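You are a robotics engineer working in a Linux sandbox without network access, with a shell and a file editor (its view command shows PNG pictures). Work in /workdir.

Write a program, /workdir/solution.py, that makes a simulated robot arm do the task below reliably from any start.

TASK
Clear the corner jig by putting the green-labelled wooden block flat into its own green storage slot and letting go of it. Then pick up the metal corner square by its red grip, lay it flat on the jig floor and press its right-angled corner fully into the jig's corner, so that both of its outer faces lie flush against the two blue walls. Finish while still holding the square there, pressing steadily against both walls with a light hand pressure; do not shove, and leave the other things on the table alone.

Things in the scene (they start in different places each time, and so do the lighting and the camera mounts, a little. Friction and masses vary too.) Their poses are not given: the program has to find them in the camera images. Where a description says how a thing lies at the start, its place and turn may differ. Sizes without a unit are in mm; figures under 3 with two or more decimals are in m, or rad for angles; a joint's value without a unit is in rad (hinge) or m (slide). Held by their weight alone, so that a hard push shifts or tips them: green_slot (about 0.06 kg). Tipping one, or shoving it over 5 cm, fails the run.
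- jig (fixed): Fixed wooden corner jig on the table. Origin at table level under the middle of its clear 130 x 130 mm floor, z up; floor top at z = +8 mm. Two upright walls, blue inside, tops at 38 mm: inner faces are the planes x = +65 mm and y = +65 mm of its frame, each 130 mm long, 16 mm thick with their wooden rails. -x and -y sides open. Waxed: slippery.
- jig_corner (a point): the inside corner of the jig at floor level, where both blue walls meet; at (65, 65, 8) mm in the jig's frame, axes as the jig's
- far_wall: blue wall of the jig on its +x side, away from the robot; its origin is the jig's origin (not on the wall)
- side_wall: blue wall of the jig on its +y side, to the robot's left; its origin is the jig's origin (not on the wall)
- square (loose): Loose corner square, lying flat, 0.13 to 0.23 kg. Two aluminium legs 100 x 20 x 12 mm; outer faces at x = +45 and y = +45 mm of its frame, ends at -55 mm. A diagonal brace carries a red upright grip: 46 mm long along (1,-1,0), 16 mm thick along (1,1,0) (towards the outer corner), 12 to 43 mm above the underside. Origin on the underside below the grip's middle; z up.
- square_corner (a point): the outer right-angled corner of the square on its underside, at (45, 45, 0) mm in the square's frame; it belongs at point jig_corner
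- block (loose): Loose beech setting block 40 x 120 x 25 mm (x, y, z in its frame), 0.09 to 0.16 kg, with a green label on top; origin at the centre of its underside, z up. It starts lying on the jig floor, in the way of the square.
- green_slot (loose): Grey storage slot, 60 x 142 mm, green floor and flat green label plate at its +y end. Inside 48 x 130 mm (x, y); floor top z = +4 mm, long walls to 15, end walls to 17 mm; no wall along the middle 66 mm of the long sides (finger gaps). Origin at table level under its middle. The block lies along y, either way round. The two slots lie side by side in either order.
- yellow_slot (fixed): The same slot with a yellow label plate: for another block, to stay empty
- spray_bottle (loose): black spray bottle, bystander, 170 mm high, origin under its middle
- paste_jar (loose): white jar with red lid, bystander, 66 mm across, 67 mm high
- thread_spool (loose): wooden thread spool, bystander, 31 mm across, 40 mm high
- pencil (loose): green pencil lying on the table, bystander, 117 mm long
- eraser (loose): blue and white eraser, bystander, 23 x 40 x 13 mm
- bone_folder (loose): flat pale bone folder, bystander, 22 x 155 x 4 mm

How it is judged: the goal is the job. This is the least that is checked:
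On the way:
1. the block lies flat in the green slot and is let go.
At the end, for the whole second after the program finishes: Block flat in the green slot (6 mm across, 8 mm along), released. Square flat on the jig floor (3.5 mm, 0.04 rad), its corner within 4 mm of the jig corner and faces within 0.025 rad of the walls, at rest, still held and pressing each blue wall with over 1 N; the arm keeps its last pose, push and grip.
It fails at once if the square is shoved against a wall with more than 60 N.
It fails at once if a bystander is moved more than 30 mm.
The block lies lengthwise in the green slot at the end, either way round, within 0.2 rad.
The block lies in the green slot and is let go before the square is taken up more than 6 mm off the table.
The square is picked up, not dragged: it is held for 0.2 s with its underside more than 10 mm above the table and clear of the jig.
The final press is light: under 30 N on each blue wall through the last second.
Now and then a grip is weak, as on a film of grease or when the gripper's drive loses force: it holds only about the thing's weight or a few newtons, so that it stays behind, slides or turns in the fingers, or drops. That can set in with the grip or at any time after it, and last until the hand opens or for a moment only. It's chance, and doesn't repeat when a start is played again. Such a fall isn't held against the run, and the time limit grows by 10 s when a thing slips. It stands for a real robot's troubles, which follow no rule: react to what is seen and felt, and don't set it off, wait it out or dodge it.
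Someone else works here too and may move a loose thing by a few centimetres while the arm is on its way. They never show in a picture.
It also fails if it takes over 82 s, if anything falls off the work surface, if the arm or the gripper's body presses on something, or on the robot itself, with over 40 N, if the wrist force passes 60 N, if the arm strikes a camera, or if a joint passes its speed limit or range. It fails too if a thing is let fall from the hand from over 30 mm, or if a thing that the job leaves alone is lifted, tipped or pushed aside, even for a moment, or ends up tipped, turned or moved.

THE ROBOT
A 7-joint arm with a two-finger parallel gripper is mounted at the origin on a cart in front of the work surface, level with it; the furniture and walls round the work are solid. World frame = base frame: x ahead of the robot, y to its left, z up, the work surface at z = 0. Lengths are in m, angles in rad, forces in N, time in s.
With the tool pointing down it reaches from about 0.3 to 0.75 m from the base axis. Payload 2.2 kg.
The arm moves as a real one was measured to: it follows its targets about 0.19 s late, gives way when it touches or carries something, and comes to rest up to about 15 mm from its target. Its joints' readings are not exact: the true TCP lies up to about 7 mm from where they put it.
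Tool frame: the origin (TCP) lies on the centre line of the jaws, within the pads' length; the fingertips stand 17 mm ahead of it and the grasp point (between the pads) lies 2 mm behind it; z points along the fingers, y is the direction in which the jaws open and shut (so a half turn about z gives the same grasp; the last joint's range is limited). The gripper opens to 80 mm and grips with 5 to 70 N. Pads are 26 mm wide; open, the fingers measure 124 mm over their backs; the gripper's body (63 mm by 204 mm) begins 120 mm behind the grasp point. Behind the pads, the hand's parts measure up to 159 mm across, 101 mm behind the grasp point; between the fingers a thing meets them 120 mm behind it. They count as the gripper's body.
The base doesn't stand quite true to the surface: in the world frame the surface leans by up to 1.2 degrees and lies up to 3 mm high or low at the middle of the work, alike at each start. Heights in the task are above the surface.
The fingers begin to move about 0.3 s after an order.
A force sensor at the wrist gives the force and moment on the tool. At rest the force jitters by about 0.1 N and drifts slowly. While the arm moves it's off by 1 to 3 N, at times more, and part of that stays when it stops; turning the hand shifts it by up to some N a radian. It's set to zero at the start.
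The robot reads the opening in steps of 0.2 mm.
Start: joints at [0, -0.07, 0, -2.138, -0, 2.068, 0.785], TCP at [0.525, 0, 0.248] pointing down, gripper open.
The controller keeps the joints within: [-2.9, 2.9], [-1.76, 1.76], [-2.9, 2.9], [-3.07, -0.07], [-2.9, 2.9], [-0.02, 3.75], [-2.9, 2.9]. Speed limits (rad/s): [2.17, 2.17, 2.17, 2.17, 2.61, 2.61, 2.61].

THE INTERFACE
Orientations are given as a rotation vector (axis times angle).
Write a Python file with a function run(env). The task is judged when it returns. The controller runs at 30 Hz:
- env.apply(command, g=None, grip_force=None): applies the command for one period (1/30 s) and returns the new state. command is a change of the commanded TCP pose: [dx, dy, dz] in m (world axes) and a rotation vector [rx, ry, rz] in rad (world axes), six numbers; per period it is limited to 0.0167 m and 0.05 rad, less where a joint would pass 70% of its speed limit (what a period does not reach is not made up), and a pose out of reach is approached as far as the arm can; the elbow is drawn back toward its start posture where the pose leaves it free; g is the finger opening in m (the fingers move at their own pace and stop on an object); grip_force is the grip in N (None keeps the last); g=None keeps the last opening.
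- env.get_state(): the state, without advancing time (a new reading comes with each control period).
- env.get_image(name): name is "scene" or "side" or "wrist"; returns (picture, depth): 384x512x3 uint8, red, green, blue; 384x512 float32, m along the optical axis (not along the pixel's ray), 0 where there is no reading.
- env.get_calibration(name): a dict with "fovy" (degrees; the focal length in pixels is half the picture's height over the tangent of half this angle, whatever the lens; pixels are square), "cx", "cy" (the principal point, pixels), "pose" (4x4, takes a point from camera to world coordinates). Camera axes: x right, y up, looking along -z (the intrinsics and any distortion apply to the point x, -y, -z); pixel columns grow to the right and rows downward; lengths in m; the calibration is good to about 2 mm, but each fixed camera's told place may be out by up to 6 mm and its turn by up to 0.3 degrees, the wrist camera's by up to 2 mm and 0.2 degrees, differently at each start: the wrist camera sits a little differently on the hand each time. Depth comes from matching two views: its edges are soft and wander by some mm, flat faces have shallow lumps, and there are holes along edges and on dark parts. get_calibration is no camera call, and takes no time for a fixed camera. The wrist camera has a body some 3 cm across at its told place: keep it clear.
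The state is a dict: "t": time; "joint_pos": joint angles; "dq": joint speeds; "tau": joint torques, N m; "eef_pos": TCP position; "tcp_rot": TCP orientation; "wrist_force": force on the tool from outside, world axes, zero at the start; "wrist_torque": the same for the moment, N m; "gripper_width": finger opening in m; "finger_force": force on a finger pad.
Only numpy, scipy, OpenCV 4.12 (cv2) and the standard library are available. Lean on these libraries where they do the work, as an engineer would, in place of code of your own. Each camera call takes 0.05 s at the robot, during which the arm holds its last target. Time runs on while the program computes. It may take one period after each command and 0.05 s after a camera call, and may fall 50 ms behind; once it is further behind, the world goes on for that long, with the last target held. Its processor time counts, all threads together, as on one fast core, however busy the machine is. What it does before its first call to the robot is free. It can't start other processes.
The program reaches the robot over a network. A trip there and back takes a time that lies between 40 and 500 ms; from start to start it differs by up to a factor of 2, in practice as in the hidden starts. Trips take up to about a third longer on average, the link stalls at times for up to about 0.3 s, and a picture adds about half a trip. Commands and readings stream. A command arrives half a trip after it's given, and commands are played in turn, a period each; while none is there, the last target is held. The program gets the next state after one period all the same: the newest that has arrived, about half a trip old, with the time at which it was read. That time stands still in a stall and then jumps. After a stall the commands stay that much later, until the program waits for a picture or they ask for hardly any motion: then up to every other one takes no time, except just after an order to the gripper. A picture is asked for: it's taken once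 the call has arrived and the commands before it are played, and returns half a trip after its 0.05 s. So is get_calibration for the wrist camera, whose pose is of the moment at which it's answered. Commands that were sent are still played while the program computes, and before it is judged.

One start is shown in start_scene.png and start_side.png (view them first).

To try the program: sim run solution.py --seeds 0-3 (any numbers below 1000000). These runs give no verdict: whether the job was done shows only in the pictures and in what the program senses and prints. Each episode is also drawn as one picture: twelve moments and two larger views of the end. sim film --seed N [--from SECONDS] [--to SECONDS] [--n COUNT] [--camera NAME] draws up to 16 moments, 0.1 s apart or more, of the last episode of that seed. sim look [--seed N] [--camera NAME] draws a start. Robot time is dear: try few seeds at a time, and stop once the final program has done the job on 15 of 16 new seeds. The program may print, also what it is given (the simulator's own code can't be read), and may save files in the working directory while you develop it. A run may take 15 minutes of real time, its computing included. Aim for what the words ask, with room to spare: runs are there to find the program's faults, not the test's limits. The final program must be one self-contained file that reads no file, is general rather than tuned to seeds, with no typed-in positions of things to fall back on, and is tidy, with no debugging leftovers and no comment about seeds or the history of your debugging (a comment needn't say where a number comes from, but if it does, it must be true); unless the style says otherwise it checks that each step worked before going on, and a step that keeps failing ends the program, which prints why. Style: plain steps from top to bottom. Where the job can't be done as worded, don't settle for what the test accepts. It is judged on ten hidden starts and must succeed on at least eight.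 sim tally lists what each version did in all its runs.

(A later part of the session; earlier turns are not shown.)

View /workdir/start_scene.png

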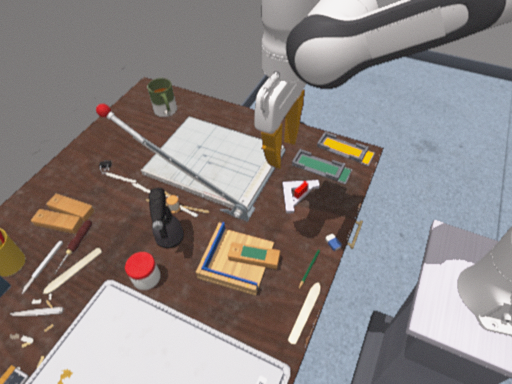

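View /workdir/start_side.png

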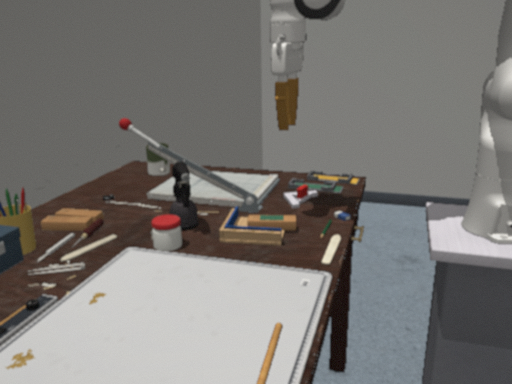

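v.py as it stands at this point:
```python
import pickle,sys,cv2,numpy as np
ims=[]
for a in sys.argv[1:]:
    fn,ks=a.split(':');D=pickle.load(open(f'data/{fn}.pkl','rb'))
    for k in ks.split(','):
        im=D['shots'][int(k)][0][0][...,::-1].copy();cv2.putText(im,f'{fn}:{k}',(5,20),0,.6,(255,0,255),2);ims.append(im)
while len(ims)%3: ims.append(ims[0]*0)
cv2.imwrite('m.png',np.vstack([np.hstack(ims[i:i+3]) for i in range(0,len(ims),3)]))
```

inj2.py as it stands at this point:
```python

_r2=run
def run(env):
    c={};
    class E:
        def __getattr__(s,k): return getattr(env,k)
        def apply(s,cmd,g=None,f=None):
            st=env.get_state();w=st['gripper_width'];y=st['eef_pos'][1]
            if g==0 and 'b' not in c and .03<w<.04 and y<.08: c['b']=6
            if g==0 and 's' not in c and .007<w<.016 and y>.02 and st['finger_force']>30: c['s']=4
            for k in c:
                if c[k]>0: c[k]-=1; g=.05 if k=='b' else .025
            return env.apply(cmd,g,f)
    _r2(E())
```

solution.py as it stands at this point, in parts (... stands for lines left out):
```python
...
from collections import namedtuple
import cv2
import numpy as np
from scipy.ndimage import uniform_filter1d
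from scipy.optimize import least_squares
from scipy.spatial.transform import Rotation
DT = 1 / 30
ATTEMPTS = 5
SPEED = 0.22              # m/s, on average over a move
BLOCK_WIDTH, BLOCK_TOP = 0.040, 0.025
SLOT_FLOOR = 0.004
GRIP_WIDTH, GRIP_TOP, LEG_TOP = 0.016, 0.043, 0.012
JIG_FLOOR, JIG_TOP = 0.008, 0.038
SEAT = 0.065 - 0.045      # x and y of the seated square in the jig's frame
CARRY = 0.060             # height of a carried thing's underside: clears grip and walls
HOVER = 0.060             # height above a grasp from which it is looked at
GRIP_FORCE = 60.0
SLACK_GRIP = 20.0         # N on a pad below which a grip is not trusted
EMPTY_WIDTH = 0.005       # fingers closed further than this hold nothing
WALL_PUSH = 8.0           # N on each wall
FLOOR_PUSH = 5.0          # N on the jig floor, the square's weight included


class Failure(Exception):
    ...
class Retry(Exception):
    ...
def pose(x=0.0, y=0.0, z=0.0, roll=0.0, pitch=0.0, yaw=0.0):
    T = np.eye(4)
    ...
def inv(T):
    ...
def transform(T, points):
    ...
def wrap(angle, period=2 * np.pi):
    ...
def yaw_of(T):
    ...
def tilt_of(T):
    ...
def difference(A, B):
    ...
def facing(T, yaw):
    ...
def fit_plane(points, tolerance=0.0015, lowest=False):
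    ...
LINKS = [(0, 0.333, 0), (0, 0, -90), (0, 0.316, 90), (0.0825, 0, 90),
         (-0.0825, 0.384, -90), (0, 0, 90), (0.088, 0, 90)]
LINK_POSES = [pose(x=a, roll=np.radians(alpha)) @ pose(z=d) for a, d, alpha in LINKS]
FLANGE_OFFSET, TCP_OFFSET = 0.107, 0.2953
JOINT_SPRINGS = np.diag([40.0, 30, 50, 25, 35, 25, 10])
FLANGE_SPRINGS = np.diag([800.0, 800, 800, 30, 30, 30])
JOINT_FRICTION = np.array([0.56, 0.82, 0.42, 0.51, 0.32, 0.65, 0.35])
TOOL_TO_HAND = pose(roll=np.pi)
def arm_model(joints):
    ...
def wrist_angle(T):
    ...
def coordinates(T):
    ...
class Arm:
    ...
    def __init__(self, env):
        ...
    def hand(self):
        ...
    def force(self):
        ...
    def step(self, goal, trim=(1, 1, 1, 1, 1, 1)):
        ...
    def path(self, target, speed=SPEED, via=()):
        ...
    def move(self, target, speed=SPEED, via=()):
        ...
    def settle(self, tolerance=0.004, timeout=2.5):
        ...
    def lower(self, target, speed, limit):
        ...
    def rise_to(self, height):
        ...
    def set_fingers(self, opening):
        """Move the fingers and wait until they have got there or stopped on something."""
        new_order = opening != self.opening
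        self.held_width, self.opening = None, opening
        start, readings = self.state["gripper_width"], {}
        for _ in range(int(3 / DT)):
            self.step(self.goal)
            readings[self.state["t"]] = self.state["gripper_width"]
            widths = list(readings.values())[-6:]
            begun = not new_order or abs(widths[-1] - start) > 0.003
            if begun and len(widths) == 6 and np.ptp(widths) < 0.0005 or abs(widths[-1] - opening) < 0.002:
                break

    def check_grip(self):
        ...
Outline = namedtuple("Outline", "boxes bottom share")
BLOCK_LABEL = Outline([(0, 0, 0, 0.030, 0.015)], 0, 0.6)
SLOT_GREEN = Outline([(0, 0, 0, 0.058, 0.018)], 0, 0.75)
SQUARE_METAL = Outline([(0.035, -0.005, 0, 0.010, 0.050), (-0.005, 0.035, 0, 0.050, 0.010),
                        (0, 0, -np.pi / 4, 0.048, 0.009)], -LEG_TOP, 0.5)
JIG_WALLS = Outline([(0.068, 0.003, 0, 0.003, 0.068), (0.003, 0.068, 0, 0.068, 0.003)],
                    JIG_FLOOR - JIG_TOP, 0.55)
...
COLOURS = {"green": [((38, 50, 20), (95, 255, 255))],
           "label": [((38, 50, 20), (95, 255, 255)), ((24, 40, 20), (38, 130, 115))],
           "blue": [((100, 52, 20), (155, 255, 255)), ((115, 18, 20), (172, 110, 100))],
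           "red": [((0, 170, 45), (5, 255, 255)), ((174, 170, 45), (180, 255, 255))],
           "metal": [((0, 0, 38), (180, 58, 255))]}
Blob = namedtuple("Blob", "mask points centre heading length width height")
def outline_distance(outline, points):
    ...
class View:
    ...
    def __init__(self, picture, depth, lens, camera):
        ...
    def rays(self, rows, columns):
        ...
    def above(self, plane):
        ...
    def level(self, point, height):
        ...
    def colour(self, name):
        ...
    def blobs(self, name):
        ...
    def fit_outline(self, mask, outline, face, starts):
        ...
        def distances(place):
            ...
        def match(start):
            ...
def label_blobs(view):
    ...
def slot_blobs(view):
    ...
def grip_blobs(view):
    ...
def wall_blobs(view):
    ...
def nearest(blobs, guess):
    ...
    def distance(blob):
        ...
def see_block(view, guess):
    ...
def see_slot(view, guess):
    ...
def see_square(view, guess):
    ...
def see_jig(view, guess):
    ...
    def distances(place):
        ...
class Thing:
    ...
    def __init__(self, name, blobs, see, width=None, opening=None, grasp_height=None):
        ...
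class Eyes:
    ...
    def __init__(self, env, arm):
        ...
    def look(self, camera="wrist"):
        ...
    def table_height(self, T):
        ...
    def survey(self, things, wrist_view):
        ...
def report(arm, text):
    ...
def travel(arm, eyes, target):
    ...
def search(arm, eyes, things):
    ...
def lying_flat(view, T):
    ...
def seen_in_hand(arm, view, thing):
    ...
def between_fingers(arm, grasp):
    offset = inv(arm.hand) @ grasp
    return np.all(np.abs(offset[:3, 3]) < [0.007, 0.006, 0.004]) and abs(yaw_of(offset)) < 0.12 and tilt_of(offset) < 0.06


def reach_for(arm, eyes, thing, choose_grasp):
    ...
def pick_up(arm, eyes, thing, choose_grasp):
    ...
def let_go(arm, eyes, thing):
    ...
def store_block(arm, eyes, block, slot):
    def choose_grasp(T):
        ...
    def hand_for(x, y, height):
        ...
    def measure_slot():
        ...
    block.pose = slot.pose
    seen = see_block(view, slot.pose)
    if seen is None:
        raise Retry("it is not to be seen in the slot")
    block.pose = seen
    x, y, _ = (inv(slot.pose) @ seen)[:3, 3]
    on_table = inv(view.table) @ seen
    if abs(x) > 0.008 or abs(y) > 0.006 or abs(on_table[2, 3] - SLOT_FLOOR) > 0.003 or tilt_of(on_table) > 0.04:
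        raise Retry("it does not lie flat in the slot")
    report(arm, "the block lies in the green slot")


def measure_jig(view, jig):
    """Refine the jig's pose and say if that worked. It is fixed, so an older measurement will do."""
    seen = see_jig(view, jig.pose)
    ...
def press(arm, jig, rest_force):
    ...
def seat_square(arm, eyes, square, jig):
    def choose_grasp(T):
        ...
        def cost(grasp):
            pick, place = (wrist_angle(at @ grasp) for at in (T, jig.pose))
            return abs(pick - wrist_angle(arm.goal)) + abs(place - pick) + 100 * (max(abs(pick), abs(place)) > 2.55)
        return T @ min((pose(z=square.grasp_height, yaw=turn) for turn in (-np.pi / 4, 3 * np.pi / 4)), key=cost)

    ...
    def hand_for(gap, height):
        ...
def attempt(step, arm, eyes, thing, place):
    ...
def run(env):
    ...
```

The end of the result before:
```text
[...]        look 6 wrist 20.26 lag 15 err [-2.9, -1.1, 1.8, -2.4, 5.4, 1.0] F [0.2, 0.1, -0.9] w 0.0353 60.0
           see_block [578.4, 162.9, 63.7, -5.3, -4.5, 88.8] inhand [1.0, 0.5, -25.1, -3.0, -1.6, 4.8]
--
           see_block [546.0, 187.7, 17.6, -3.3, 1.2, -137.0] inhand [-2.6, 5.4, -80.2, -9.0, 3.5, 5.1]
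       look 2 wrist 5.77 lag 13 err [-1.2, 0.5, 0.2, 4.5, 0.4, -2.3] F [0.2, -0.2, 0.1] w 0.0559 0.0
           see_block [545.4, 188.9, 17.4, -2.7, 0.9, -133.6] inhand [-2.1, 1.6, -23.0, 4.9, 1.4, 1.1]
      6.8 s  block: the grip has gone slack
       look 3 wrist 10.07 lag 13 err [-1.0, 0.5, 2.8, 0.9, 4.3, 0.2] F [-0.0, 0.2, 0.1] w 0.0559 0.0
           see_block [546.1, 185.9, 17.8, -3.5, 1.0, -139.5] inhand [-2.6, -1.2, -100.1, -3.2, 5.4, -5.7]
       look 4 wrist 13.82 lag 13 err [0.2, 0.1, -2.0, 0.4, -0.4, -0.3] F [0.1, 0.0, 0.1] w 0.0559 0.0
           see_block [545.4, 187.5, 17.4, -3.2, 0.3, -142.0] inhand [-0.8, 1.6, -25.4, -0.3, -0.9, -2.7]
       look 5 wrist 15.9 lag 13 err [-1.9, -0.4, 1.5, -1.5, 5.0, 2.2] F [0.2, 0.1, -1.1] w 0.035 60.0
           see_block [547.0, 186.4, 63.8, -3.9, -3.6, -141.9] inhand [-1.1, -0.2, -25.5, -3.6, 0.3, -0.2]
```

```bash
cd /workdir; sed -i 's/^SLACK_GRIP = 20.0 /SLACK_GRIP = 45.0 /' solution.py
sed -i "s/.03<w<.04 and y<.08/.03<w<.04 and st['eef_pos'][2]>.086 and st['t']>7.5 and np.abs(st['dq']).max()>.08 and abs(st['eef_pos'][2]-c.setdefault('z',0))>0/; s/for k in c:/for k in [k for k in c if k!='z']:/; s/y>.02 and/y>-.03 and st['eef_pos'][2]>.105 and/" inj2.py; cat solution.py hook.py inj2.py > dev2.py; sim run dev2.py --seeds 20-22 > o2.txt; grep -h -v -E "^       " o2.txt
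```

```text
seed 20: ran (70.96 s, 0.36 s of it while the program computed)
  peaks (forces smoothed over 0.04 s; joint_speed as a share of its limit): {'wrist_N': 10.24, 'joint_speed': 0.51}; upsets: ['green_slot was moved 26 mm at 26.5 s']
  printed:
      8.6 s  block: the grip has gone slack
     16.2 s  block: the grip has gone slack
     19.7 s  block: the grip has gone slack
     25.0 s  holding the block
     37.5 s  the block lies in the green slot
     46.5 s  holding the square
     48.2 s  square: it slipped out of the fingers
     56.1 s  square: the grip has gone slack
     60.8 s  holding the square
     69.4 s  corner off by 1.3 mm, 0.1 mm in height; slant 0.001 rad, skew -0.008 rad; 7.4 N and 6.3 N on the walls
     69.4 s  done: the square is held pressed into the corner
    data/r29.pkl
seed 21: ran (64.11 s, 0.37 s of it while the program computed)
  peaks (forces smoothed over 0.04 s; joint_speed as a share of its limit): {'wrist_N': 10.64, 'joint_speed': 0.58}
  printed:
      7.5 s  holding the block
      8.9 s  block: it slipped out of the fingers
     22.1 s  holding the block
     30.6 s  the block lies in the green slot
     37.8 s  holding the square
     40.0 s  square: it slipped out of the fingers
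     53.2 s  holding the square
     62.6 s  corner off by 0.9 mm, 0.0 mm in height; slant 0.001 rad, skew -0.002 rad; 6.9 N and 6.6 N on the walls
     62.6 s  done: the square is held pressed into the corner
    data/r28.pkl
seed 22: ran (71.48 s, 0.37 s of it while the program computed)
  peaks (forces smoothed over 0.04 s; joint_speed as a share of its limit): {'wrist_N': 10.31, 'joint_speed': 0.64}
  printed:
      8.1 s  holding the block
     10.8 s  block: it slipped out of the fingers
     18.7 s  block: the grip has gone slack
     29.2 s  holding the block
     36.3 s  the block lies in the green slot
     43.5 s  holding the square
     45.0 s  square: it slipped out of the fingers
     55.8 s  square: the grip has gone slack
     60.4 s  holding the square
     69.9 s  corner off by 0.8 mm, 0.1 mm in height; slant 0.000 rad, skew -0.000 rad; 7.4 N and 6.2 N on the walls
     69.9 s  done: the square is held pressed into the corner
    data/r30.pkl
seed 20 drawn, picture: /workdir/pics/film_31_20.png
seed 21 drawn, picture: /workdir/pics/film_31_21.png
seed 22 drawn, picture: /workdir/pics/film_31_22.png
3 run
```

```bash
cd /workdir; python3 - <<'E'
import pickle,numpy as np
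for i,ts in((29,(8.6,16.2,19.7,56.1)),(30,(18.7,55.8))):
    S=[l[2] for l in pickle.load(open(f'data/r{i}.pkl','rb'))['log']]
    for t in ts: print(i,t,' '.join('%.1f/%.0f'%(s['gripper_width']*1000,s['finger_force']) for s in S if t-.6<s['t']<t+.7))
E
grep -A45 "^seed 21" o2.txt | sed -n 14,46p | cut -c1-150;  python3 v.py r28:4,5,6,14,15,16 r30:4,5,6
```

View /workdir/m.png

```text
29 8.6 37.5/60 37.5/60 37.5/60 37.5/60 37.5/60 37.5/60 37.5/60 37.5/60 37.5/60 37.5/60 37.5/60 37.5/60 41.0/0 43.8/0 46.7/0 48.3/0 48.9/0 48.5/0 46.4/0 44.4/0 40.7/0 37.5/0 34.2/0 31.0/0 27.7/0 24.3/0 21.0/0 17.6/0 14.3/0 10.9/0 7.8/0 5.2/0
29 16.2 55.9/0 55.9/0 55.9/0 55.9/0 55.9/0 55.9/0 54.9/0 52.6/0 50.6/0 46.8/0 43.6/0 40.3/0 37.4/60 37.4/60 37.4/60 37.4/60 37.4/60 37.4/60 37.2/25 39.1/8 39.5/4 39.5/4 39.7/3 39.7/3 39.7/3 39.7/3 39.7/3 39.7/3 39.7/3 39.7/3 39.7/3 39.7/3 39.7/3 39.7/3 39.7/3 39.7/3 39.7/3 39.7/3
29 19.7 35.9/60 35.9/60 35.9/60 35.9/60 35.9/60 35.9/60 35.9/60 35.9/60 35.9/60 35.9/60 35.9/60 35.9/60 35.9/60 35.9/60 35.9/60 35.9/60 35.9/60 35.9/60 35.9/60 36.3/45 38.3/15 38.9/10 35.6/60 35.1/60 35.1/60 35.1/60 35.1/60 35.1/60 35.1/60 35.1/60 35.1/60 35.1/60 35.1/60 35.1/60 35.1/60 35.1/60 35.1/60 35.1/60 35.1/60
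29 56.1 34.4/0 31.0/0 27.7/0 24.3/0 21.0/0 17.6/0 14.4/13 11.6/57 10.8/60 10.6/60 10.6/60 11.9/34 14.3/10 15.4/5 15.4/4 15.5/4 15.5/4 15.5/4 15.5/4 15.5/4 15.5/4 15.5/4 15.5/4 15.5/4 15.5/4 15.5/4 15.5/4 15.5/4 15.5/4 15.5/4 15.5/4 15.5/4 15.5/4 15.5/4 15.5/4 15.5/4 15.5/4 15.5/4 15.5/4
30 18.7 49.9/0 46.8/0 43.6/0 40.3/0 37.5/60 37.5/60 37.5/60 37.5/60 37.5/60 37.5/60 37.5/60 37.5/60 37.5/60 37.5/60 37.5/60 37.5/60 37.5/60 37.8/22 38.3/17 38.5/16 38.5/15 38.5/15 38.5/15 35.9/60 35.7/60 35.7/60 35.7/60 35.7/60 35.7/60 35.7/60 35.7/60 35.7/60 35.7/60 35.7/60 35.7/60 35.7/60 35.7/60 35.7/60 35.7/60
30 55.8 31.8/0 28.4/0 25.2/0 21.9/0 18.5/0 15.2/7 12.3/55 11.6/60 11.6/60 11.6/60 11.6/60 13.4/25 14.6/12 14.9/10 14.9/10 14.9/10 14.9/10 14.9/10 14.9/10 14.9/10 14.9/10 14.9/10 14.9/10 14.9/10 14.9/10 14.9/10 14.9/10 14.9/10 14.9/10 14.9/10 14.9/10 14.9/10 14.9/10 14.9/10 14.9/10 14.9/10 14.9/10 14.9/10 14.9/10
           see_block [520.3, 183.5, 64.8, -2.2, -3.7, -318.1] inhand [-1.8, 0.0, -22.9, 2.0, 3.1, -1.2]
      7.5 s  holding the block
      8.9 s  block: it slipped out of the fingers
       look 4 wrist 11.55 lag 13 err [-0.4, -1.0, 0.6, -4.3, 2.2, 2.2] F [0.2, 0.0, -0.0] w 0.0559 0.0
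           see_block [496.8, 82.7, 5.9, -10.3, 3.9, -333.0] inhand [-18.5, 163.1, -98.4, -6.7, 5.6, -209.4]
       look 5 wrist 14.18 lag 13 err [1.0, -0.3, -0.4, -1.9, -2.4, 3.8] F [0.3, -0.2, -0.0] w 0.0559 0.0
           see_block [498.9, 84.4, 8.0, -6.4, 1.4, -327.8] inhand [2.6, 2.0, -81.4, -7.4, -1.5, 9.0]
       look 6 wrist 18.39 lag 13 err [-1.5, -0.2, -3.1, 0.8, 3.1, -0.2] F [-0.6, 0.0, 5.0] w 0.0559 2.5
           see_block [497.9, 85.6, 7.7, -8.0, 3.3, -329.4] inhand [-2.8, 0.1, -26.3, -2.6, 5.3, -1.8]
       look 7 wrist 22.11 lag 13 err [0.2, -0.0, 1.3, 0.8, -0.7, -0.4] F [-0.0, -0.2, -1.3] w 0.0374 59.6
           see_block [494.0, 86.1, 62.6, -9.5, 8.8, -357.6] inhand [-4.9, 0.1, -26.2, -2.9, 7.4, -30.1]
     22.1 s  holding the block
       look 8 wrist 24.92 lag 13 err [0.9, -2.1, -1.3, 0.3, -6.1, -2.0] F [-0.1, -0.0, -1.2] w 0.0374 59.6
           see_block [482.0, -294.8, 71.7, -7.3, 11.3, 30.5] inhand [-4.9, 0.3, -26.2, -1.2, 8.1, -28.7]
           see_slot [524.4, -294.4, 8.9, -7.2, 10.6, 31.2] inhand [37.7, -1.4, -88.9, -1.2, 7.4, -28.0]
       look 9 wrist 30.58 lag 13 err [0.5, -0.4, -1.1, 1.3, 3.3, -0.0] F [0.0, -0.0, -0.2] w 0.0559 0.0
           see_block [525.4, -296.2, 9.1, -9.6, 11.4, 26.9] inhand [-3.7, -1.6, -84.1, -2.1, 12.1, -32.9]
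     30.6 s  the block lies in the green slot
       look 10 wrist 32.91 lag 13 err [-0.7, -1.7, 2.0, -7.4, -8.7, 0.5] F [0.2, -0.5, -0.1] w 0.05 0.0
           see_square [496.6, -75.3, 6.7, 9.3, -7.2, 3073.4] inhand [-0.7, -1.8, -103.6, 16.1, 1.9, -2351.3]
       look 11 wrist 35.5 lag 13 err [0.1, 0.3, -0.0, 0.7, -0.7, -0.5] F [0.0, -0.6, 0.1] w 0.05 0.0
           see_square [496.7, -73.2, 6.4, 6.2, -6.3, 3072.7] inhand [-1.6, 1.8, -44.2, -4.3, 1.0, -2357.5]
       look 12 wrist 37.79 lag 13 err [-1.8, 2.0, 2.4, 7.3, 2.3, 0.7] F [0.0, -0.6, -1.5] w 0.0134 60.0
           see_square [497.5, -76.2, 65.8, 10.6, -5.4, 3071.0] inhand [-1.8, 0.2, -44.3, -6.2, -1.5, -2357.9]
     37.8 s  holding the square
     40.0 s  square: it slipped out of the fingers
       look 13 wrist 42.31 lag 13 err [-2.3, -0.7, 0.6, -2.4, -0.5, -1.8] F [-0.3, 0.0, -0.2] w 0.05 0.0
           see_square None inhand None
       look 14 wrist 45.1 lag 13 err [1.5, 0.5, 0.4, -8.7, 12.1, -7.4] F [0.1, -0.4, -0.1] w 0.05 0.0
           see_square [514.5, -51.2, 8.1, -6.1, -5.4, -1857.5] inhand [84.8, -55.5, -132.1, -15.2, -17.2, -1008.8]
       look 15 wrist 48.39 lag 13 err [0.2, -0.7, -0.7, -3.5, -4.1, 1.9] F [-0.3, -0.1, -0.1] w 0.05 0.0
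           see_square [515.0, -50.5, 6.6, -3.7, -5.3, -1854.2] inhand [0.5, -0.9, -106.2, 1.2, -7.5, -2351.0]
       look 16 wrist 50.94 lag 13 err [-0.2, 0.1, 0.3, 0.3, -1.0, -0.5] F [-0.2, 0.2, 0.3] w 0.05 0.0
```

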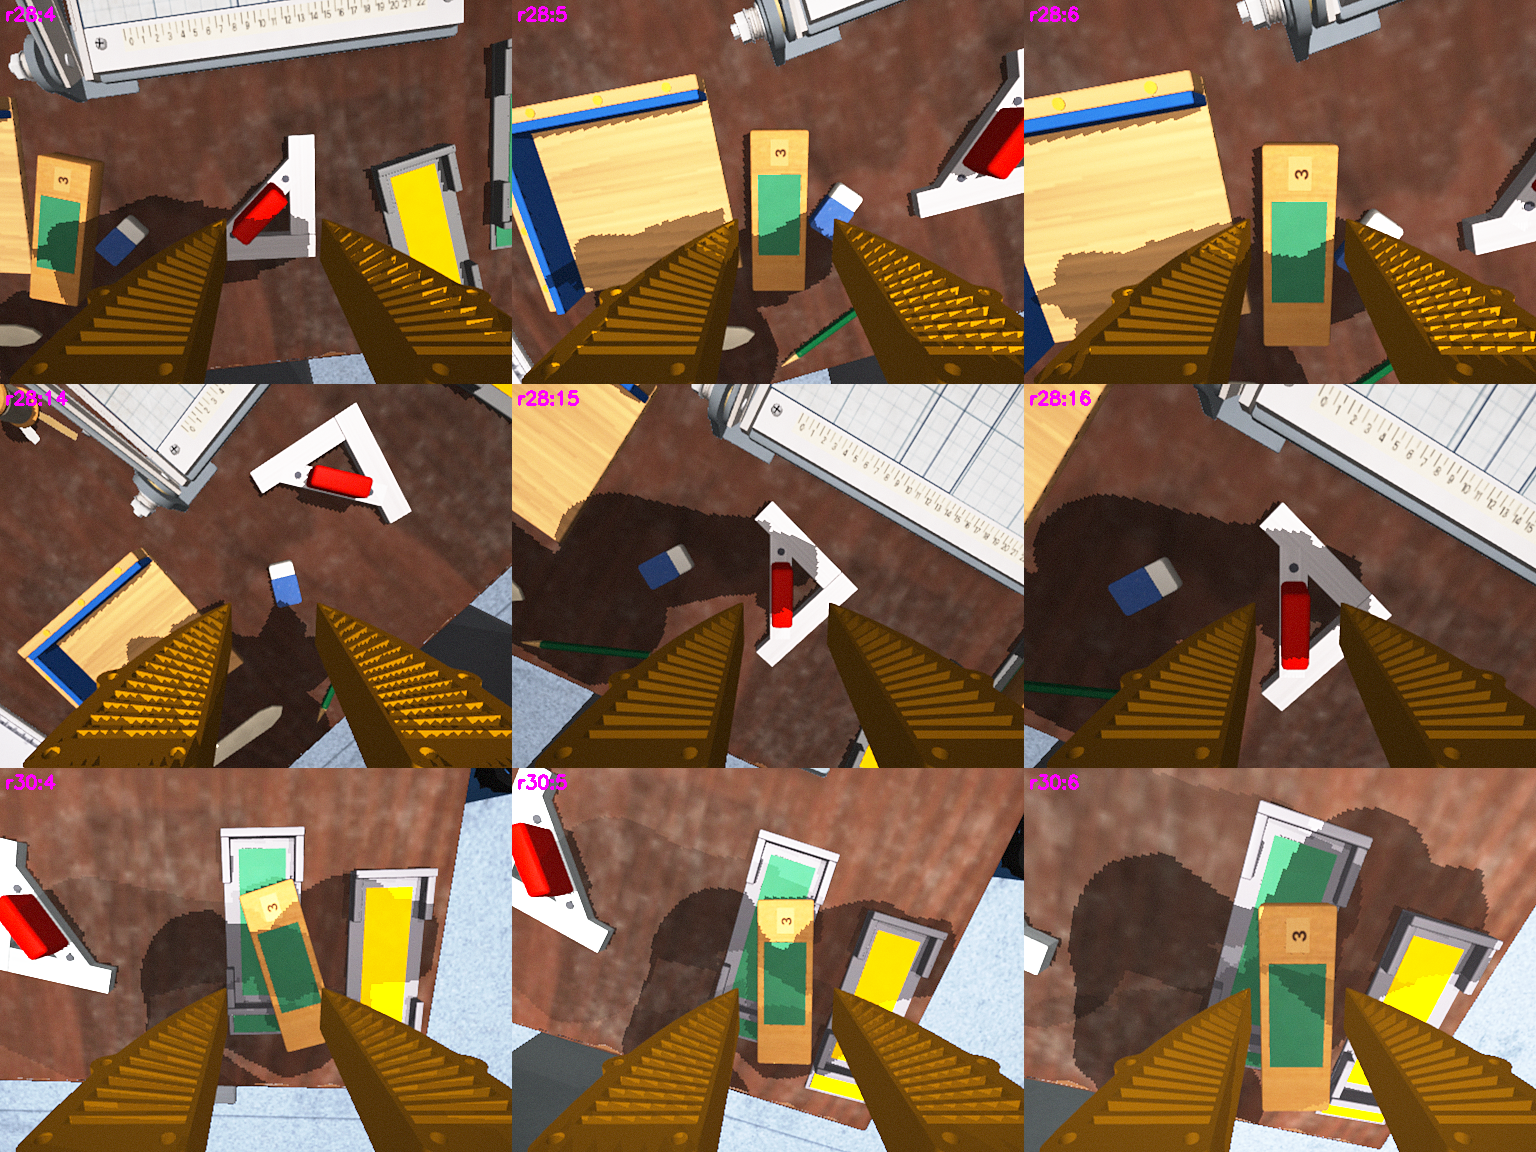

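```bash
cd /workdir; python3 - <<'E'
s=open('solution.py').read()
def rep(a,b):
    global s
    assert s.count(a)==1,a
    s=s.replace(a,b)
rep('''    return np.all(np.abs(offset[:3, 3]) < [0.007, 0.006, 0.004]) and abs(yaw_of(offset)) < 0.12 and tilt_of(offset) < 0.06
''','''    centred = np.all(np.abs(offset[:3, 3]) < [0.007, 0.006, 0.004])
    return centred and abs(yaw_of(offset)) < 0.12 and tilt_of(offset) < 0.06
''')
rep('''            return abs(pick - wrist_angle(arm.goal)) + abs(place - pick) + 100 * (max(abs(pick), abs(place)) > 2.55)
        return T @ min((pose(z=square.grasp_height, yaw=turn) for turn in (-np.pi / 4, 3 * np.pi / 4)), key=cost)
''','''            return max(abs(pick), abs(place)) > 2.55, abs(pick - wrist_angle(arm.goal)) + abs(place - pick)
        grasps = [pose(z=square.grasp_height, yaw=turn) for turn in (-np.pi / 4, 3 * np.pi / 4)]
        return T @ min(grasps, key=cost)
''')
rep('''    if abs(x) > 0.008 or abs(y) > 0.006 or abs(on_table[2, 3] - SLOT_FLOOR) > 0.003 or tilt_of(on_table) > 0.04:
''','''    flat = abs(on_table[2, 3] - SLOT_FLOOR) < 0.003 and tilt_of(on_table) < 0.04
    if abs(x) > 0.008 or abs(y) > 0.006 or not flat:
''')
rep('''            if begun and len(widths) == 6 and np.ptp(widths) < 0.0005 or abs''','''            stopped = begun and len(widths) == 6 and np.ptp(widths) < 0.0005
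            if stopped or abs''')
open('solution.py','w').write(s)
E
sed -n '1,/^def report/p' solution.py; awk 'length>115' solution.py; sim run solution.py --seeds 100-107
```

```text
"""Store the setting block in the green slot, then seat the corner square in the jig.

Poses are 4x4 matrices in the world frame. The "hand" frame is the tool frame turned
over, so that its z points up like that of the things on the table; its y is the jaw axis.
"""
from collections import namedtuple

import cv2
import numpy as np
from scipy.ndimage import uniform_filter1d
from scipy.optimize import least_squares
from scipy.spatial.transform import Rotation

DT = 1 / 30
ATTEMPTS = 5
SPEED = 0.22              # m/s, on average over a move

BLOCK_WIDTH, BLOCK_TOP = 0.040, 0.025
SLOT_FLOOR = 0.004
GRIP_WIDTH, GRIP_TOP, LEG_TOP = 0.016, 0.043, 0.012
JIG_FLOOR, JIG_TOP = 0.008, 0.038
SEAT = 0.065 - 0.045      # x and y of the seated square in the jig's frame
CARRY = 0.060             # height of a carried thing's underside: clears grip and walls
HOVER = 0.060             # height above a grasp from which it is looked at
GRIP_FORCE = 60.0
SLACK_GRIP = 45.0         # N on a pad below which a grip is not trusted
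EMPTY_WIDTH = 0.005       # fingers closed further than this hold nothing
WALL_PUSH = 8.0           # N on each wall
FLOOR_PUSH = 5.0          # N on the jig floor, the square's weight included


class Failure(Exception):
    """The job cannot go on."""


class Retry(Exception):
    """A step did not work; the thing has to be found and taken again."""


# ---------------------------------------------------------------- geometry

def pose(x=0.0, y=0.0, z=0.0, roll=0.0, pitch=0.0, yaw=0.0):
    T = np.eye(4)
    T[:3, :3] = Rotation.from_euler("xyz", [roll, pitch, yaw]).as_matrix()
    T[:3, 3] = x, y, z
    return T


def inv(T):
    return np.linalg.inv(T)


def transform(T, points):
    return points @ T[:3, :3].T + T[:3, 3]


def wrap(angle, period=2 * np.pi):
    return (angle + period / 2) % period - period / 2


def yaw_of(T):
    return np.arctan2(T[1, 0], T[0, 0])


def tilt_of(T):
    return np.arccos(np.clip(T[2, 2], -1, 1))


def difference(A, B):
    """The shift and the turn, in world axes, that take pose B to pose A."""
    turn = Rotation.from_matrix(A[:3, :3] @ B[:3, :3].T).as_rotvec()
    return np.r_[A[:3, 3] - B[:3, 3], turn]


def facing(T, yaw):
    """Of a symmetric thing's two poses, the one whose heading is nearer to yaw."""
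    return T if np.cos(yaw_of(T) - yaw) >= 0 else T @ pose(yaw=np.pi)


def fit_plane(points, tolerance=0.0015, lowest=False):
    """Frame whose xy plane is the points' dominant plane, or the one with little below it."""
    points = points[::max(1, len(points) // 2500)].astype(float)
    a, b, c = points[np.random.default_rng(0).integers(len(points), size=(3, 100))]
    normals = np.cross(b - a, c - a)
    proper = normals[:, 2] != 0
    a, normals = a[proper], normals[proper]
    normals /= (np.linalg.norm(normals, axis=1) * np.sign(normals[:, 2]))[:, None]
    heights = points @ normals.T - np.sum(a * normals, axis=1)
    near = np.abs(heights) < tolerance
    score = near.sum(axis=0) - 3 * lowest * (heights < -2 * tolerance).sum(axis=0)
    inliers = near[:, score.argmax()]
    for _ in range(3):
        centre = points[inliers].mean(axis=0)
        normal = np.linalg.eigh(np.cov(points[inliers].T))[1][:, 0]
        inliers = np.abs((points - centre) @ normal) < tolerance
    normal *= np.sign(normal[2])
    return pose(*centre, roll=-np.arcsin(normal[1]), pitch=np.arctan2(normal[0], normal[2]))


# ---------------------------------------------------------------- the arm

# Link offsets (a, d, alpha) and a model of the joint controller: springs in the joints,
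# springs at the flange, and dry friction in the joints.
LINKS = [(0, 0.333, 0), (0, 0, -90), (0, 0.316, 90), (0.0825, 0, 90),
         (-0.0825, 0.384, -90), (0, 0, 90), (0.088, 0, 90)]
LINK_POSES = [pose(x=a, roll=np.radians(alpha)) @ pose(z=d) for a, d, alpha in LINKS]
FLANGE_OFFSET, TCP_OFFSET = 0.107, 0.2953
JOINT_SPRINGS = np.diag([40.0, 30, 50, 25, 35, 25, 10])
FLANGE_SPRINGS = np.diag([800.0, 800, 800, 30, 30, 30])
JOINT_FRICTION = np.array([0.56, 0.82, 0.42, 0.51, 0.32, 0.65, 0.35])
TOOL_TO_HAND = pose(roll=np.pi)


def arm_model(joints):
    """The TCP's Jacobian and the joint stiffness matrix."""
    T, axes, origins = np.eye(4), [], []
    for link, angle in zip(LINK_POSES, joints):
        c, s = np.cos(angle), np.sin(angle)
        T = T @ link @ np.array([[c, -s, 0, 0], [s, c, 0, 0], [0, 0, 1, 0], [0, 0, 0, 1]])
        axes.append(T[:3, 2])
        origins.append(T[:3, 3])
    axes, origins = np.array(axes), np.array(origins)
    tcp, flange = (np.vstack([np.cross(axes, T[:3, 3] + offset * T[:3, 2] - origins).T, axes.T])
                   for offset in (TCP_OFFSET, FLANGE_OFFSET))
    return tcp, JOINT_SPRINGS + flange.T @ FLANGE_SPRINGS @ flange


def wrist_angle(T):
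    """About where the last joint stands with the hand at T."""
    return wrap(np.pi / 4 + np.arctan2(T[1, 3], T[0, 3]) - yaw_of(T))


def coordinates(T):
    """Position and Euler angles, the heading unwrapped so as to keep the last joint in range."""
    roll, pitch, _ = Rotation.from_matrix(T[:3, :3]).as_euler("xyz")
    yaw = np.pi / 4 + np.arctan2(T[1, 3], T[0, 3]) - wrist_angle(T)
    return np.r_[T[:3, 3], roll, pitch, yaw]


class Arm:
    """Leads the soft arm to a goal pose: friction and push are fed forward, the rest is trimmed."""

    def __init__(self, env):
        self.env = env
        times = []
        for _ in range(3):     # each call takes one trip over the network
            self.lens = env.get_calibration("wrist")
            self.state = env.get_state()
            times.append(self.state["t"])
        trip = np.clip(np.diff(times).min(), 0.04, 0.6)
        self.mount = inv(self.hand) @ self.lens["pose"]
        self.lag = int((trip + 0.38) / DT)   # periods until a move has shown
        self.goal = self.home = self.hand
        self.past_goals = [self.goal] * self.lag
        self.forces = [self.state["wrist_force"]] * 5
        self.sliding = np.zeros(7)     # the way each joint last moved, -1 to 1
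        self.lead = np.zeros(6)        # feed-forward part of the command
        self.push = np.zeros(3)        # force to exert
        self.opening = 0.08
        self.held_width = None

    @property
    def hand(self):
        T = np.eye(4)
        T[:3, :3] = Rotation.from_rotvec(self.state["tcp_rot"]).as_matrix()
        T[:3, 3] = self.state["eef_pos"]
        return T @ TOOL_TO_HAND

    @property
    def force(self):
        return np.mean(self.forces, axis=0)

    def step(self, goal, trim=(1, 1, 1, 1, 1, 1)):
        """One control period. trim says in which world axes the pose error is worked off."""
        change = difference(goal, self.goal)
        recent = np.abs(difference(goal, self.past_goals[0]))
        if recent[:3].max() < 0.03 and recent[3:].max() < 0.1:
            steady = recent < [0.001] * 3 + [0.004] * 3
            change += 14 / self.lag * DT * difference(goal, self.hand) * steady * trim
        self.goal, self.past_goals = goal, self.past_goals[1:] + [goal]

        jacobian, stiffness = arm_model(self.state["joint_pos"])
        self.sliding = np.clip(self.sliding + np.linalg.pinv(jacobian) @ change / 0.002, -1, 1)
        torque = JOINT_FRICTION * self.sliding + jacobian[:3].T @ self.push
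        lead_change = jacobian @ np.linalg.solve(stiffness, torque) - self.lead
        lead_change /= max(1, np.abs(lead_change / ([0.003] * 3 + [0.008] * 3)).max())
        self.lead += lead_change

        self.state = self.env.apply(change + lead_change, self.opening, GRIP_FORCE)
        self.forces = self.forces[1:] + [self.state["wrist_force"]]
        if self.held_width and self.state["gripper_width"] < self.held_width - 0.005:
            self.held_width = None
            raise Retry("it slipped out of the fingers")

    def path(self, target, speed=SPEED, via=()):
        """Poses, one a period, that ease from the present goal to the target, round the via points."""
        start, end = coordinates(self.goal), coordinates(target)
        corners = np.array([start[:3], *via, end[:3]])
        covered = np.r_[0, np.cumsum(np.linalg.norm(np.diff(corners, axis=0), axis=1) + 1e-9)]
        turn = end[3:] - start[3:]
        seconds = max(covered[-1] / speed, np.linalg.norm(turn) / 0.8, 2.6 * np.sqrt(covered[-1]), 0.2)
        u = np.linspace(0, 1, int(seconds / DT) + 2)[1:]
        share = u * u * (3 - 2 * u)
        places = np.array([np.interp(share * covered[-1], covered, axis) for axis in corners.T]).T
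        rows = np.c_[places, start[3:] + share[:, None] * turn]
        if via:
            rows = uniform_filter1d(np.vstack([[start] * 3, rows, [end] * 4]), 7, axis=0, mode="nearest")
        return [pose(*row) for row in rows]

    def move(self, target, speed=SPEED, via=()):
        for goal in self.path(target, speed, via):
            self.step(goal)

    def settle(self, tolerance=0.004, timeout=2.5):
        """Wait until the hand stands still at its goal."""
        trail = []
        for _ in range(int(timeout / DT)):
            self.step(self.goal)
            error = difference(self.goal, self.hand) * [1, 1, 1, 0.1, 0.1, 0.1]
            if not trail or self.state["t"] > trail[-1][0]:
                trail.append((self.state["t"], error))
            still = len(trail) > 5 and np.abs(error - trail[-5][1]).max() < 0.0005
            if still and np.abs(error).max() < tolerance:
                break

    def lower(self, target, speed, limit):
        """Go down to the target; stop and return True if something pushes back with over limit."""
        rest = self.force[2]
        for goal in self.path(target, speed) + [target] * self.lag:
            self.step(goal, trim=(1, 1, 0, 1, 1, 1))
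            if self.force[2] - rest > limit:
                stop = self.goal.copy()
                stop[2, 3] = self.hand[2, 3]
                self.move(stop)
                return True
        return False

    def rise_to(self, height):
        if self.goal[2, 3] < height:
            self.move(pose(z=height - self.goal[2, 3]) @ self.goal)

    def set_fingers(self, opening):
        """Move the fingers and wait until they have got there or stopped on something."""
        new_order = opening != self.opening
        self.held_width, self.opening = None, opening
        start, readings = self.state["gripper_width"], {}
        for _ in range(int(3 / DT)):
            self.step(self.goal)
            readings[self.state["t"]] = self.state["gripper_width"]
            widths = list(readings.values())[-6:]
            begun = not new_order or abs(widths[-1] - start) > 0.003
            stopped = begun and len(widths) == 6 and np.ptp(widths) < 0.0005
            if stopped or abs(widths[-1] - opening) < 0.002:
                break

    def check_grip(self):
        if self.state["finger_force"] < SLACK_GRIP:
            raise Retry("the grip has gone slack")


# ---------------------------------------------------------------- vision

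# An outline is a set of upright boxes (x, y, heading, half length, half width) that reach from
# the top face down to bottom. share is how much of the edge found in a picture must lie on it.
# Block and slot have their length along x here.
Outline = namedtuple("Outline", "boxes bottom share")
BLOCK_LABEL = Outline([(0, 0, 0, 0.030, 0.015)], 0, 0.6)
SLOT_GREEN = Outline([(0, 0, 0, 0.058, 0.018)], 0, 0.75)
SQUARE_METAL = Outline([(0.035, -0.005, 0, 0.010, 0.050), (-0.005, 0.035, 0, 0.050, 0.010),
                        (0, 0, -np.pi / 4, 0.048, 0.009)], -LEG_TOP, 0.5)
JIG_WALLS = Outline([(0.068, 0.003, 0, 0.003, 0.068), (0.003, 0.068, 0, 0.068, 0.003)],
                    JIG_FLOOR - JIG_TOP, 0.55)

# Ranges of hue, saturation and value. Glare turns the shaded label olive and the walls purple.
COLOURS = {"green": [((38, 50, 20), (95, 255, 255))],
           "label": [((38, 50, 20), (95, 255, 255)), ((24, 40, 20), (38, 130, 115))],
           "blue": [((100, 52, 20), (155, 255, 255)), ((115, 18, 20), (172, 110, 100))],
           "red": [((0, 170, 45), (5, 255, 255)), ((174, 170, 45), (180, 255, 255))],
           "metal": [((0, 0, 38), (180, 58, 255))]}

Blob = namedtuple("Blob", "mask points centre heading length width height")


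def outline_distance(outline, points):
    """Signed distance from the outline of points given as x + iy in its frame."""
    distances = []
    for x, y, heading, length, width in outline.boxes:
        p = (points - x - 1j * y) * np.exp(-1j * heading)
        distances.append(np.maximum(np.abs(p.real) - length, np.abs(p.imag) - width))
    return np.min(distances, axis=0)


class View:
    """A picture with its points in the world and their heights above the table."""

    def __init__(self, picture, depth, lens, camera):
        self.hsv = cv2.cvtColor(cv2.GaussianBlur(picture, (3, 3), 0.6), cv2.COLOR_RGB2HSV)
        self.lens, self.camera = lens, camera
        self.focal = depth.shape[0] / 2 / np.tan(np.radians(lens["fovy"]) / 2)
        self.valid = depth > 0
        rows, columns = np.indices(depth.shape)
        self.points = self.rays(rows, columns) * depth[..., None] + camera[:3, 3]
        sample = self.points[::4, ::4][self.valid[::4, ::4]]
        sample = sample[(np.abs(sample[:, 2]) < 0.025) & (np.hypot(*sample[:, :2].T) < 0.8)]
        self.table = fit_plane(sample, lowest=True)
        self.height = self.above(self.table)

    def rays(self, rows, columns):
        x, y = (columns - self.lens["cx"]) / self.focal, (self.lens["cy"] - rows) / self.focal
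        return np.stack([x, y, -np.ones_like(x)], axis=-1) @ self.camera[:3, :3].T

    def above(self, plane):
        return np.where(self.valid, self.points @ plane[:3, 2] - plane[:3, 3] @ plane[:3, 2], -1)

    def level(self, point, height):
        """Frame parallel to the table, at the given height over it, at the point's place."""
        x, y, _ = transform(inv(self.table), point)
        return self.table @ pose(x, y, height)

    def colour(self, name):
        mask = np.max([cv2.inRange(self.hsv, low, high) for low, high in COLOURS[name]], axis=0)
        return cv2.medianBlur(mask, 5) > 0

    def blobs(self, name):
        """Patches of a colour over the table, the largest first."""
        count, labels, stats, _ = cv2.connectedComponentsWithStats(self.colour(name).astype(np.uint8))
        found = []
        for i in sorted(range(1, count), key=lambda i: -stats[i, cv2.CC_STAT_AREA]):
            if stats[i, cv2.CC_STAT_AREA] < 40:
                break
            mask = labels == i
            seen = mask & (self.height > -0.01)
            if seen.sum() < 30:
                continue
            height = np.percentile(self.height[seen], 80)
            points = self.points[seen & (self.height < height + 0.015)]
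            (x, y), sides, degrees = cv2.minAreaRect(points[:, :2].astype(np.float32))
            heading = np.radians(degrees + (90 if sides[1] > sides[0] else 0))
            found.append(Blob(mask, points, np.array([x, y, np.median(points[:, 2])]), heading,
                              max(sides), min(sides), height))
        return found

    def fit_outline(self, mask, outline, face, starts):
        """Slide and turn an outline in the plane face until it matches the mask's edge.

        starts are poses to search from. Edges made by something in front are left out.
        Returns the outline's pose, or None if it doesn't match.
        """
        hidden = cv2.dilate((self.above(face) > 0.008).astype(np.uint8), np.ones((7, 7))) > 0
        r1, c1 = np.nonzero((mask[1:] != mask[:-1]) & ~hidden[1:])
        r2, c2 = np.nonzero((mask[:, 1:] != mask[:, :-1]) & ~hidden[:, 1:])
        if len(r1) + len(r2) < 60:
            return None
        rays = self.rays(np.r_[r1 + 0.5, r2], np.r_[c1, c2 + 0.5]) @ face[:3, :3]
        rays = rays[::1 + len(rays) // 400]
        eye = transform(inv(face), self.camera[:3, 3])
        levels = np.linspace(outline.bottom, 0, 1 + int(-outline.bottom / 0.004))[:, None]
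        edge = eye[0] + 1j * eye[1] + (rays[:, 0] + 1j * rays[:, 1]) * (levels - eye[2]) / rays[:, 2]

        def distances(place):
            local = (edge - place[0] - 1j * place[1]) * np.exp(-1j * place[2])
            return 1000 * outline_distance(outline, local).min(axis=0)

        def match(start):
            place = [start[0, 3], start[1, 3], yaw_of(start)]
            for loss, scale in (("cauchy", 3.0), ("arctan", 1.2)):
                fit = least_squares(distances, place, loss=loss, f_scale=scale, x_scale=[1, 1, 20],
                                    ftol=1e-4, max_nfev=20)
                place = fit.x
            return fit

        best = min((match(inv(face) @ start) for start in starts), key=lambda fit: fit.cost)
        if np.mean(np.abs(best.fun) < 1.5) < outline.share:
            return None
        return face @ pose(best.x[0], best.x[1], yaw=best.x[2])


def label_blobs(view):
    return [b for b in view.blobs("label")
            if b.height > 0.016 and 0.035 < b.length < 0.085 and 0.018 < b.width < 0.05]


def slot_blobs(view):
    return [b for b in view.blobs("green") if b.height < 0.012 and b.width > 0.026 and b.length < 0.17]


def grip_blobs(view):
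    return [b for b in view.blobs("red") if b.height > 0.025 and 0.02 < b.length < 0.07 and b.width < 0.045]


def wall_blobs(view):
    return [b for b in view.blobs("blue") if 0.022 < b.height < 0.048 and 0.06 < b.length < 0.26]


def nearest(blobs, guess):
    """The blob nearest to where the thing is expected, if there is one within reach of it."""
    def distance(blob):
        return np.linalg.norm(blob.centre[:2] - guess[:2, 3])
    return min((b for b in blobs if distance(b) < 0.16), key=distance, default=None)


def see_block(view, guess):
    """The block's pose from its label, or None."""
    blob = nearest(label_blobs(view), guess)
    if blob is None:
        return None
    label = pose(*blob.centre, yaw=blob.heading)
    face = fit_plane(blob.points)
    label = view.fit_outline(blob.mask, BLOCK_LABEL, face, [label])
    if label is None:
        return None
    points = view.points[np.abs(view.above(label)) < 0.004]
    on_top = np.all(np.abs(transform(inv(label), points)[:, :2]) < [0.055, 0.016], axis=1)
    label = view.fit_outline(blob.mask, BLOCK_LABEL, fit_plane(points[on_top]), [label])
    return None if label is None else facing(label @ pose(z=-BLOCK_TOP), yaw_of(guess))


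def see_slot(view, guess):
    """Pose of the middle of the green slot's floor, of which one end is enough to see, or None."""
    blob = nearest(slot_blobs(view), guess)
    if blob is None:
        return None
    heading, length = blob.heading, blob.length
    if length < 0.052 and abs(wrap(heading - yaw_of(guess), np.pi)) > np.pi / 4:
        heading, length = heading + np.pi / 2, blob.width
    unseen = SLOT_GREEN.boxes[0][3] - length / 2
    starts = [pose(*blob.centre, yaw=heading) @ pose(x=shift) for shift in (-unseen, unseen)]
    floor = view.fit_outline(blob.mask, SLOT_GREEN, view.level(blob.centre, SLOT_FLOOR), starts)
    return None if floor is None else facing(floor, yaw_of(guess))


def see_square(view, guess):
    """The square's pose from the outline of the metal round its red grip, or None."""
    blob = nearest(grip_blobs(view), guess)
    if blob is None:
        return None
    summit = np.percentile(blob.points[:, 2], 90)
    top = blob.points[blob.points[:, 2] > summit - 0.008]
    below = top.mean(axis=0) - [0, 0, GRIP_TOP - LEG_TOP]
    offsets = view.points - below
    around = view.valid & (np.hypot(offsets[..., 0], offsets[..., 1]) < 0.085)
    metal = view.colour("metal")
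    legs = metal & around & (np.abs(offsets[..., 2]) < 0.025) & (view.height > 0.007)
    if legs.sum() < 200:
        return None
    face = fit_plane(view.points[legs])
    along = np.linalg.eigh(np.cov(top[:, :2].T))[1][:, 1]
    heading = np.arctan2(along[1], along[0]) + np.pi / 4
    foot = top.mean(axis=0) - (GRIP_TOP - LEG_TOP) * face[:3, 2]
    starts = [pose(*foot, yaw=heading + turn) for turn in (0, np.pi)]

    # The corner lies on the side with more metal; keep to it, so as to leave grey neighbours out.
    in_face = metal & around & (np.abs(view.above(face)) < 0.004)
    points = view.points[in_face]
    local = [transform(inv(start), points) for start in starts]
    spans = [outline_distance(SQUARE_METAL, p[:, 0] + 1j * p[:, 1]) for p in local]
    side = np.argmax([np.sum(span < 0.001) for span in spans])
    in_face[in_face] = spans[side] < 0.012
    mask = metal & (cv2.dilate(in_face.astype(np.uint8), np.ones((9, 9))) > 0)
    found = view.fit_outline(mask, SQUARE_METAL, face, [starts[side]])
    return None if found is None else found @ pose(z=-LEG_TOP)


def see_jig(view, guess):
    """The jig's pose from its blue walls, or None."""
    blobs = [b for b in view.blobs("blue")
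             if 0.022 < b.height < 0.048 and np.linalg.norm(b.centre[:2] - guess[:2, 3]) < 0.13]
    if not blobs:
        return None
    points = np.vstack([b.points[::5] for b in blobs])
    middle = points.mean(axis=0)

    # Place the walls roughly on the depth points first, then exactly on the colour edges.
    def distances(place):
        local = (points[:, 0] - place[0] + 1j * (points[:, 1] - place[1])) * np.exp(-1j * place[2])
        return 1000 * np.maximum(outline_distance(JIG_WALLS, local), 0)

    x, y, yaw = least_squares(distances, [middle[0] - 0.034, middle[1] - 0.034, yaw_of(guess)],
                              loss="soft_l1", x_scale=[1, 1, 20], ftol=1e-3).x
    starts = [pose(x, y, yaw=yaw) @ pose(dx, dy) for dx in (0, 0.004) for dy in (0, 0.004)]
    found = view.fit_outline(np.any([b.mask for b in blobs], axis=0), JIG_WALLS,
                             view.level(middle, JIG_TOP), starts)
    return None if found is None else found @ pose(z=-JIG_TOP)


class Thing:
    """Something to be found: its patches of colour, how its pose is measured, where it last was."""

    def __init__(self, name, blobs, see, width=None, opening=None, grasp_height=None):
        self.name, self.blobs, self.see = name, blobs, see
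        self.width, self.opening, self.grasp_height = width, opening, grasp_height
        self.pose = None
        self.support = None     # while it is held: world z of what it would be set down on


class Eyes:
    """The cameras, and what they have shown of the table and of tall things on it."""

    def __init__(self, env, arm):
        self.env, self.arm = env, arm
        self.first_view = view = self.look()
        self.table = view.table
        tall = (view.height > CARRY - 0.008) & (view.height < 0.17)
        fingers = cv2.dilate((view.height > 0.17).astype(np.uint8), np.ones((15, 15))) > 0
        self.tall = view.points[cv2.erode((tall & ~fingers).astype(np.uint8), np.ones((3, 3))) > 0]

    def look(self, camera="wrist"):
        picture, depth = self.env.get_image(camera)
        self.arm.state = self.env.get_state()
        if camera == "wrist":
            return View(picture, depth, self.arm.lens, self.arm.hand @ self.arm.mount)
        lens = self.env.get_calibration(camera)
        return View(picture, depth, lens, lens["pose"])

    def table_height(self, T):
        """World z of the table under the pose T."""
        return T[2, 3] - transform(inv(self.table), T[:3, 3])[2]

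    def survey(self, things, wrist_view):
        """Find things roughly, with the fixed cameras if need be. Returns those not found."""
        missing = list(things)
        for camera in ("wrist", "scene", "side"):
            if not missing:
                break
            view = wrist_view if camera == "wrist" else self.look(camera)
            for thing in list(missing):
                ceiling = 0.058 if thing.pose is None else 0.1
                blobs = [b for b in thing.blobs(view) if b.height < ceiling and np.hypot(*b.centre[:2]) < 0.8]
                if thing.pose is not None:
                    blobs.sort(key=lambda b: np.linalg.norm(b.centre[:2] - thing.pose[:2, 3]))
                if not blobs:
                    continue
                found = pose(*blobs[0].centre)
                found[2, 3] = self.table_height(found)
                if camera == "wrist":
                    found = thing.see(view, found)
                if found is not None:
                    thing.pose = found
                    missing.remove(thing)
        return missing


# ---------------------------------------------------------------- the job

def report(arm, text):
seed 100: ran (37.8 s, 0.45 s of it while the program computed)
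  peaks (forces smoothed over 0.04 s; joint_speed as a share of its limit): {'wrist_N': 10.54, 'joint_speed': 0.57}
  printed:
      7.7 s  holding the block
     16.8 s  the block lies in the green slot
     24.8 s  holding the square
     36.4 s  corner off by 0.9 mm, 0.0 mm in height; slant 0.000 rad, skew -0.001 rad; 7.4 N and 6.4 N on the walls
     36.4 s  done: the square is held pressed into the corner
seed 101: ran (40.4 s, 0.5 s of it while the program computed)
  peaks (forces smoothed over 0.04 s; joint_speed as a share of its limit): {'wrist_N': 10.21, 'joint_speed': 0.38}
  printed:
      8.6 s  holding the block
     18.0 s  the block lies in the green slot
     24.5 s  square: the grip has gone slack
     29.6 s  holding the square
     39.0 s  corner off by 0.9 mm, 0.0 mm in height; slant 0.002 rad, skew -0.002 rad; 7.1 N and 6.4 N on the walls
     39.0 s  done: the square is held pressed into the corner
seed 102: ran (38.83 s, 0.26 s of it while the program computed)
  peaks (forces smoothed over 0.04 s; joint_speed as a share of its limit): {'wrist_N': 10.63, 'joint_speed': 0.37}; upsets: ['green_slot was moved 26 mm at 9.9 s']
  printed:
      8.4 s  holding the block
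     19.0 s  the block lies in the green slot
     27.6 s  holding the square
     37.4 s  corner off by 0.4 mm, 0.0 mm in height; slant 0.001 rad, skew 0.005 rad; 7.4 N and 6.4 N on the walls
     37.4 s  done: the square is held pressed into the corner
seed 103: ran (43.61 s, 0.57 s of it while the program computed)
  peaks (forces smoothed over 0.04 s; joint_speed as a share of its limit): {'wrist_N': 10.54, 'joint_speed': 0.4}; upsets: ['green_slot was moved 18 mm at 13.2 s']
  printed:
      7.1 s  block: the grip has gone slack
     11.3 s  holding the block
     23.0 s  the block lies in the green slot
     30.8 s  holding the square
     42.2 s  corner off by 1.4 mm, 0.2 mm in height; slant 0.002 rad, skew -0.003 rad; 7.4 N and 6.3 N on the walls
     42.2 s  done: the square is held pressed into the corner
seed 104: ran (39.11 s, 0.22 s of it while the program computed)
  peaks (forces smoothed over 0.04 s; joint_speed as a share of its limit): {'wrist_N': 10.93, 'joint_speed': 0.5}
  printed:
      8.0 s  holding the block
     18.8 s  the block lies in the green slot
     26.4 s  holding the square
     37.7 s  corner off by 0.6 mm, 0.0 mm in height; slant 0.000 rad, skew -0.001 rad; 7.1 N and 6.4 N on the walls
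     37.7 s  done: the square is held pressed into the corner
seed 105: ran (37.48 s, 0.25 s of it while the program computed)
  peaks (forces smoothed over 0.04 s; joint_speed as a share of its limit): {'wrist_N': 11.05, 'joint_speed': 0.36}; upsets: ['green_slot was moved 29 mm at 9.5 s']
  printed:
      7.7 s  holding the block
     18.4 s  the block lies in the green slot
     26.4 s  holding the square
     36.1 s  corner off by 0.3 mm, 0.0 mm in height; slant 0.001 rad, skew 0.002 rad; 7.6 N and 6.4 N on the walls
     36.1 s  done: the square is held pressed into the corner
seed 106: ran (42.88 s, 0.28 s of it while the program computed)
  peaks (forces smoothed over 0.04 s; joint_speed as a share of its limit): {'wrist_N': 10.4, 'joint_speed': 0.61}
  printed:
      7.0 s  block: the grip has gone slack
     11.3 s  holding the block
     23.3 s  the block lies in the green slot
     30.8 s  holding the square
     41.4 s  corner off by 0.9 mm, 0.0 mm in height; slant 0.001 rad, skew -0.003 rad; 7.7 N and 6.3 N on the walls
     41.4 s  done: the square is held pressed into the corner
seed 107: ran (35.99 s, 0.23 s of it while the program computed)
  peaks (forces smoothed over 0.04 s; joint_speed as a share of its limit): {'wrist_N': 11.01, 'joint_speed': 0.42}
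  printed:
      7.3 s  holding the block
     15.8 s  the block lies in the green slot
     23.1 s  holding the square
     34.6 s  corner off by 0.8 mm, 0.0 mm in height; slant 0.001 rad, skew -0.003 rad; 7.4 N and 6.3 N on the walls
     34.6 s  done: the square is held pressed into the corner
seed 100 drawn, picture: /workdir/pics/film_39_100.png
seed 101 drawn, picture: /workdir/pics/film_39_101.png
seed 102 drawn, picture: /workdir/pics/film_39_102.png
seed 103 drawn, picture: /workdir/pics/film_39_103.png
seed 104 drawn, picture: /workdir/pics/film_39_104.png
seed 105 drawn, picture: /workdir/pics/film_39_105.png
seed 106 drawn, picture: /workdir/pics/film_39_106.png
seed 107 drawn, picture: /workdir/pics/film_39_107.png
8 run
```

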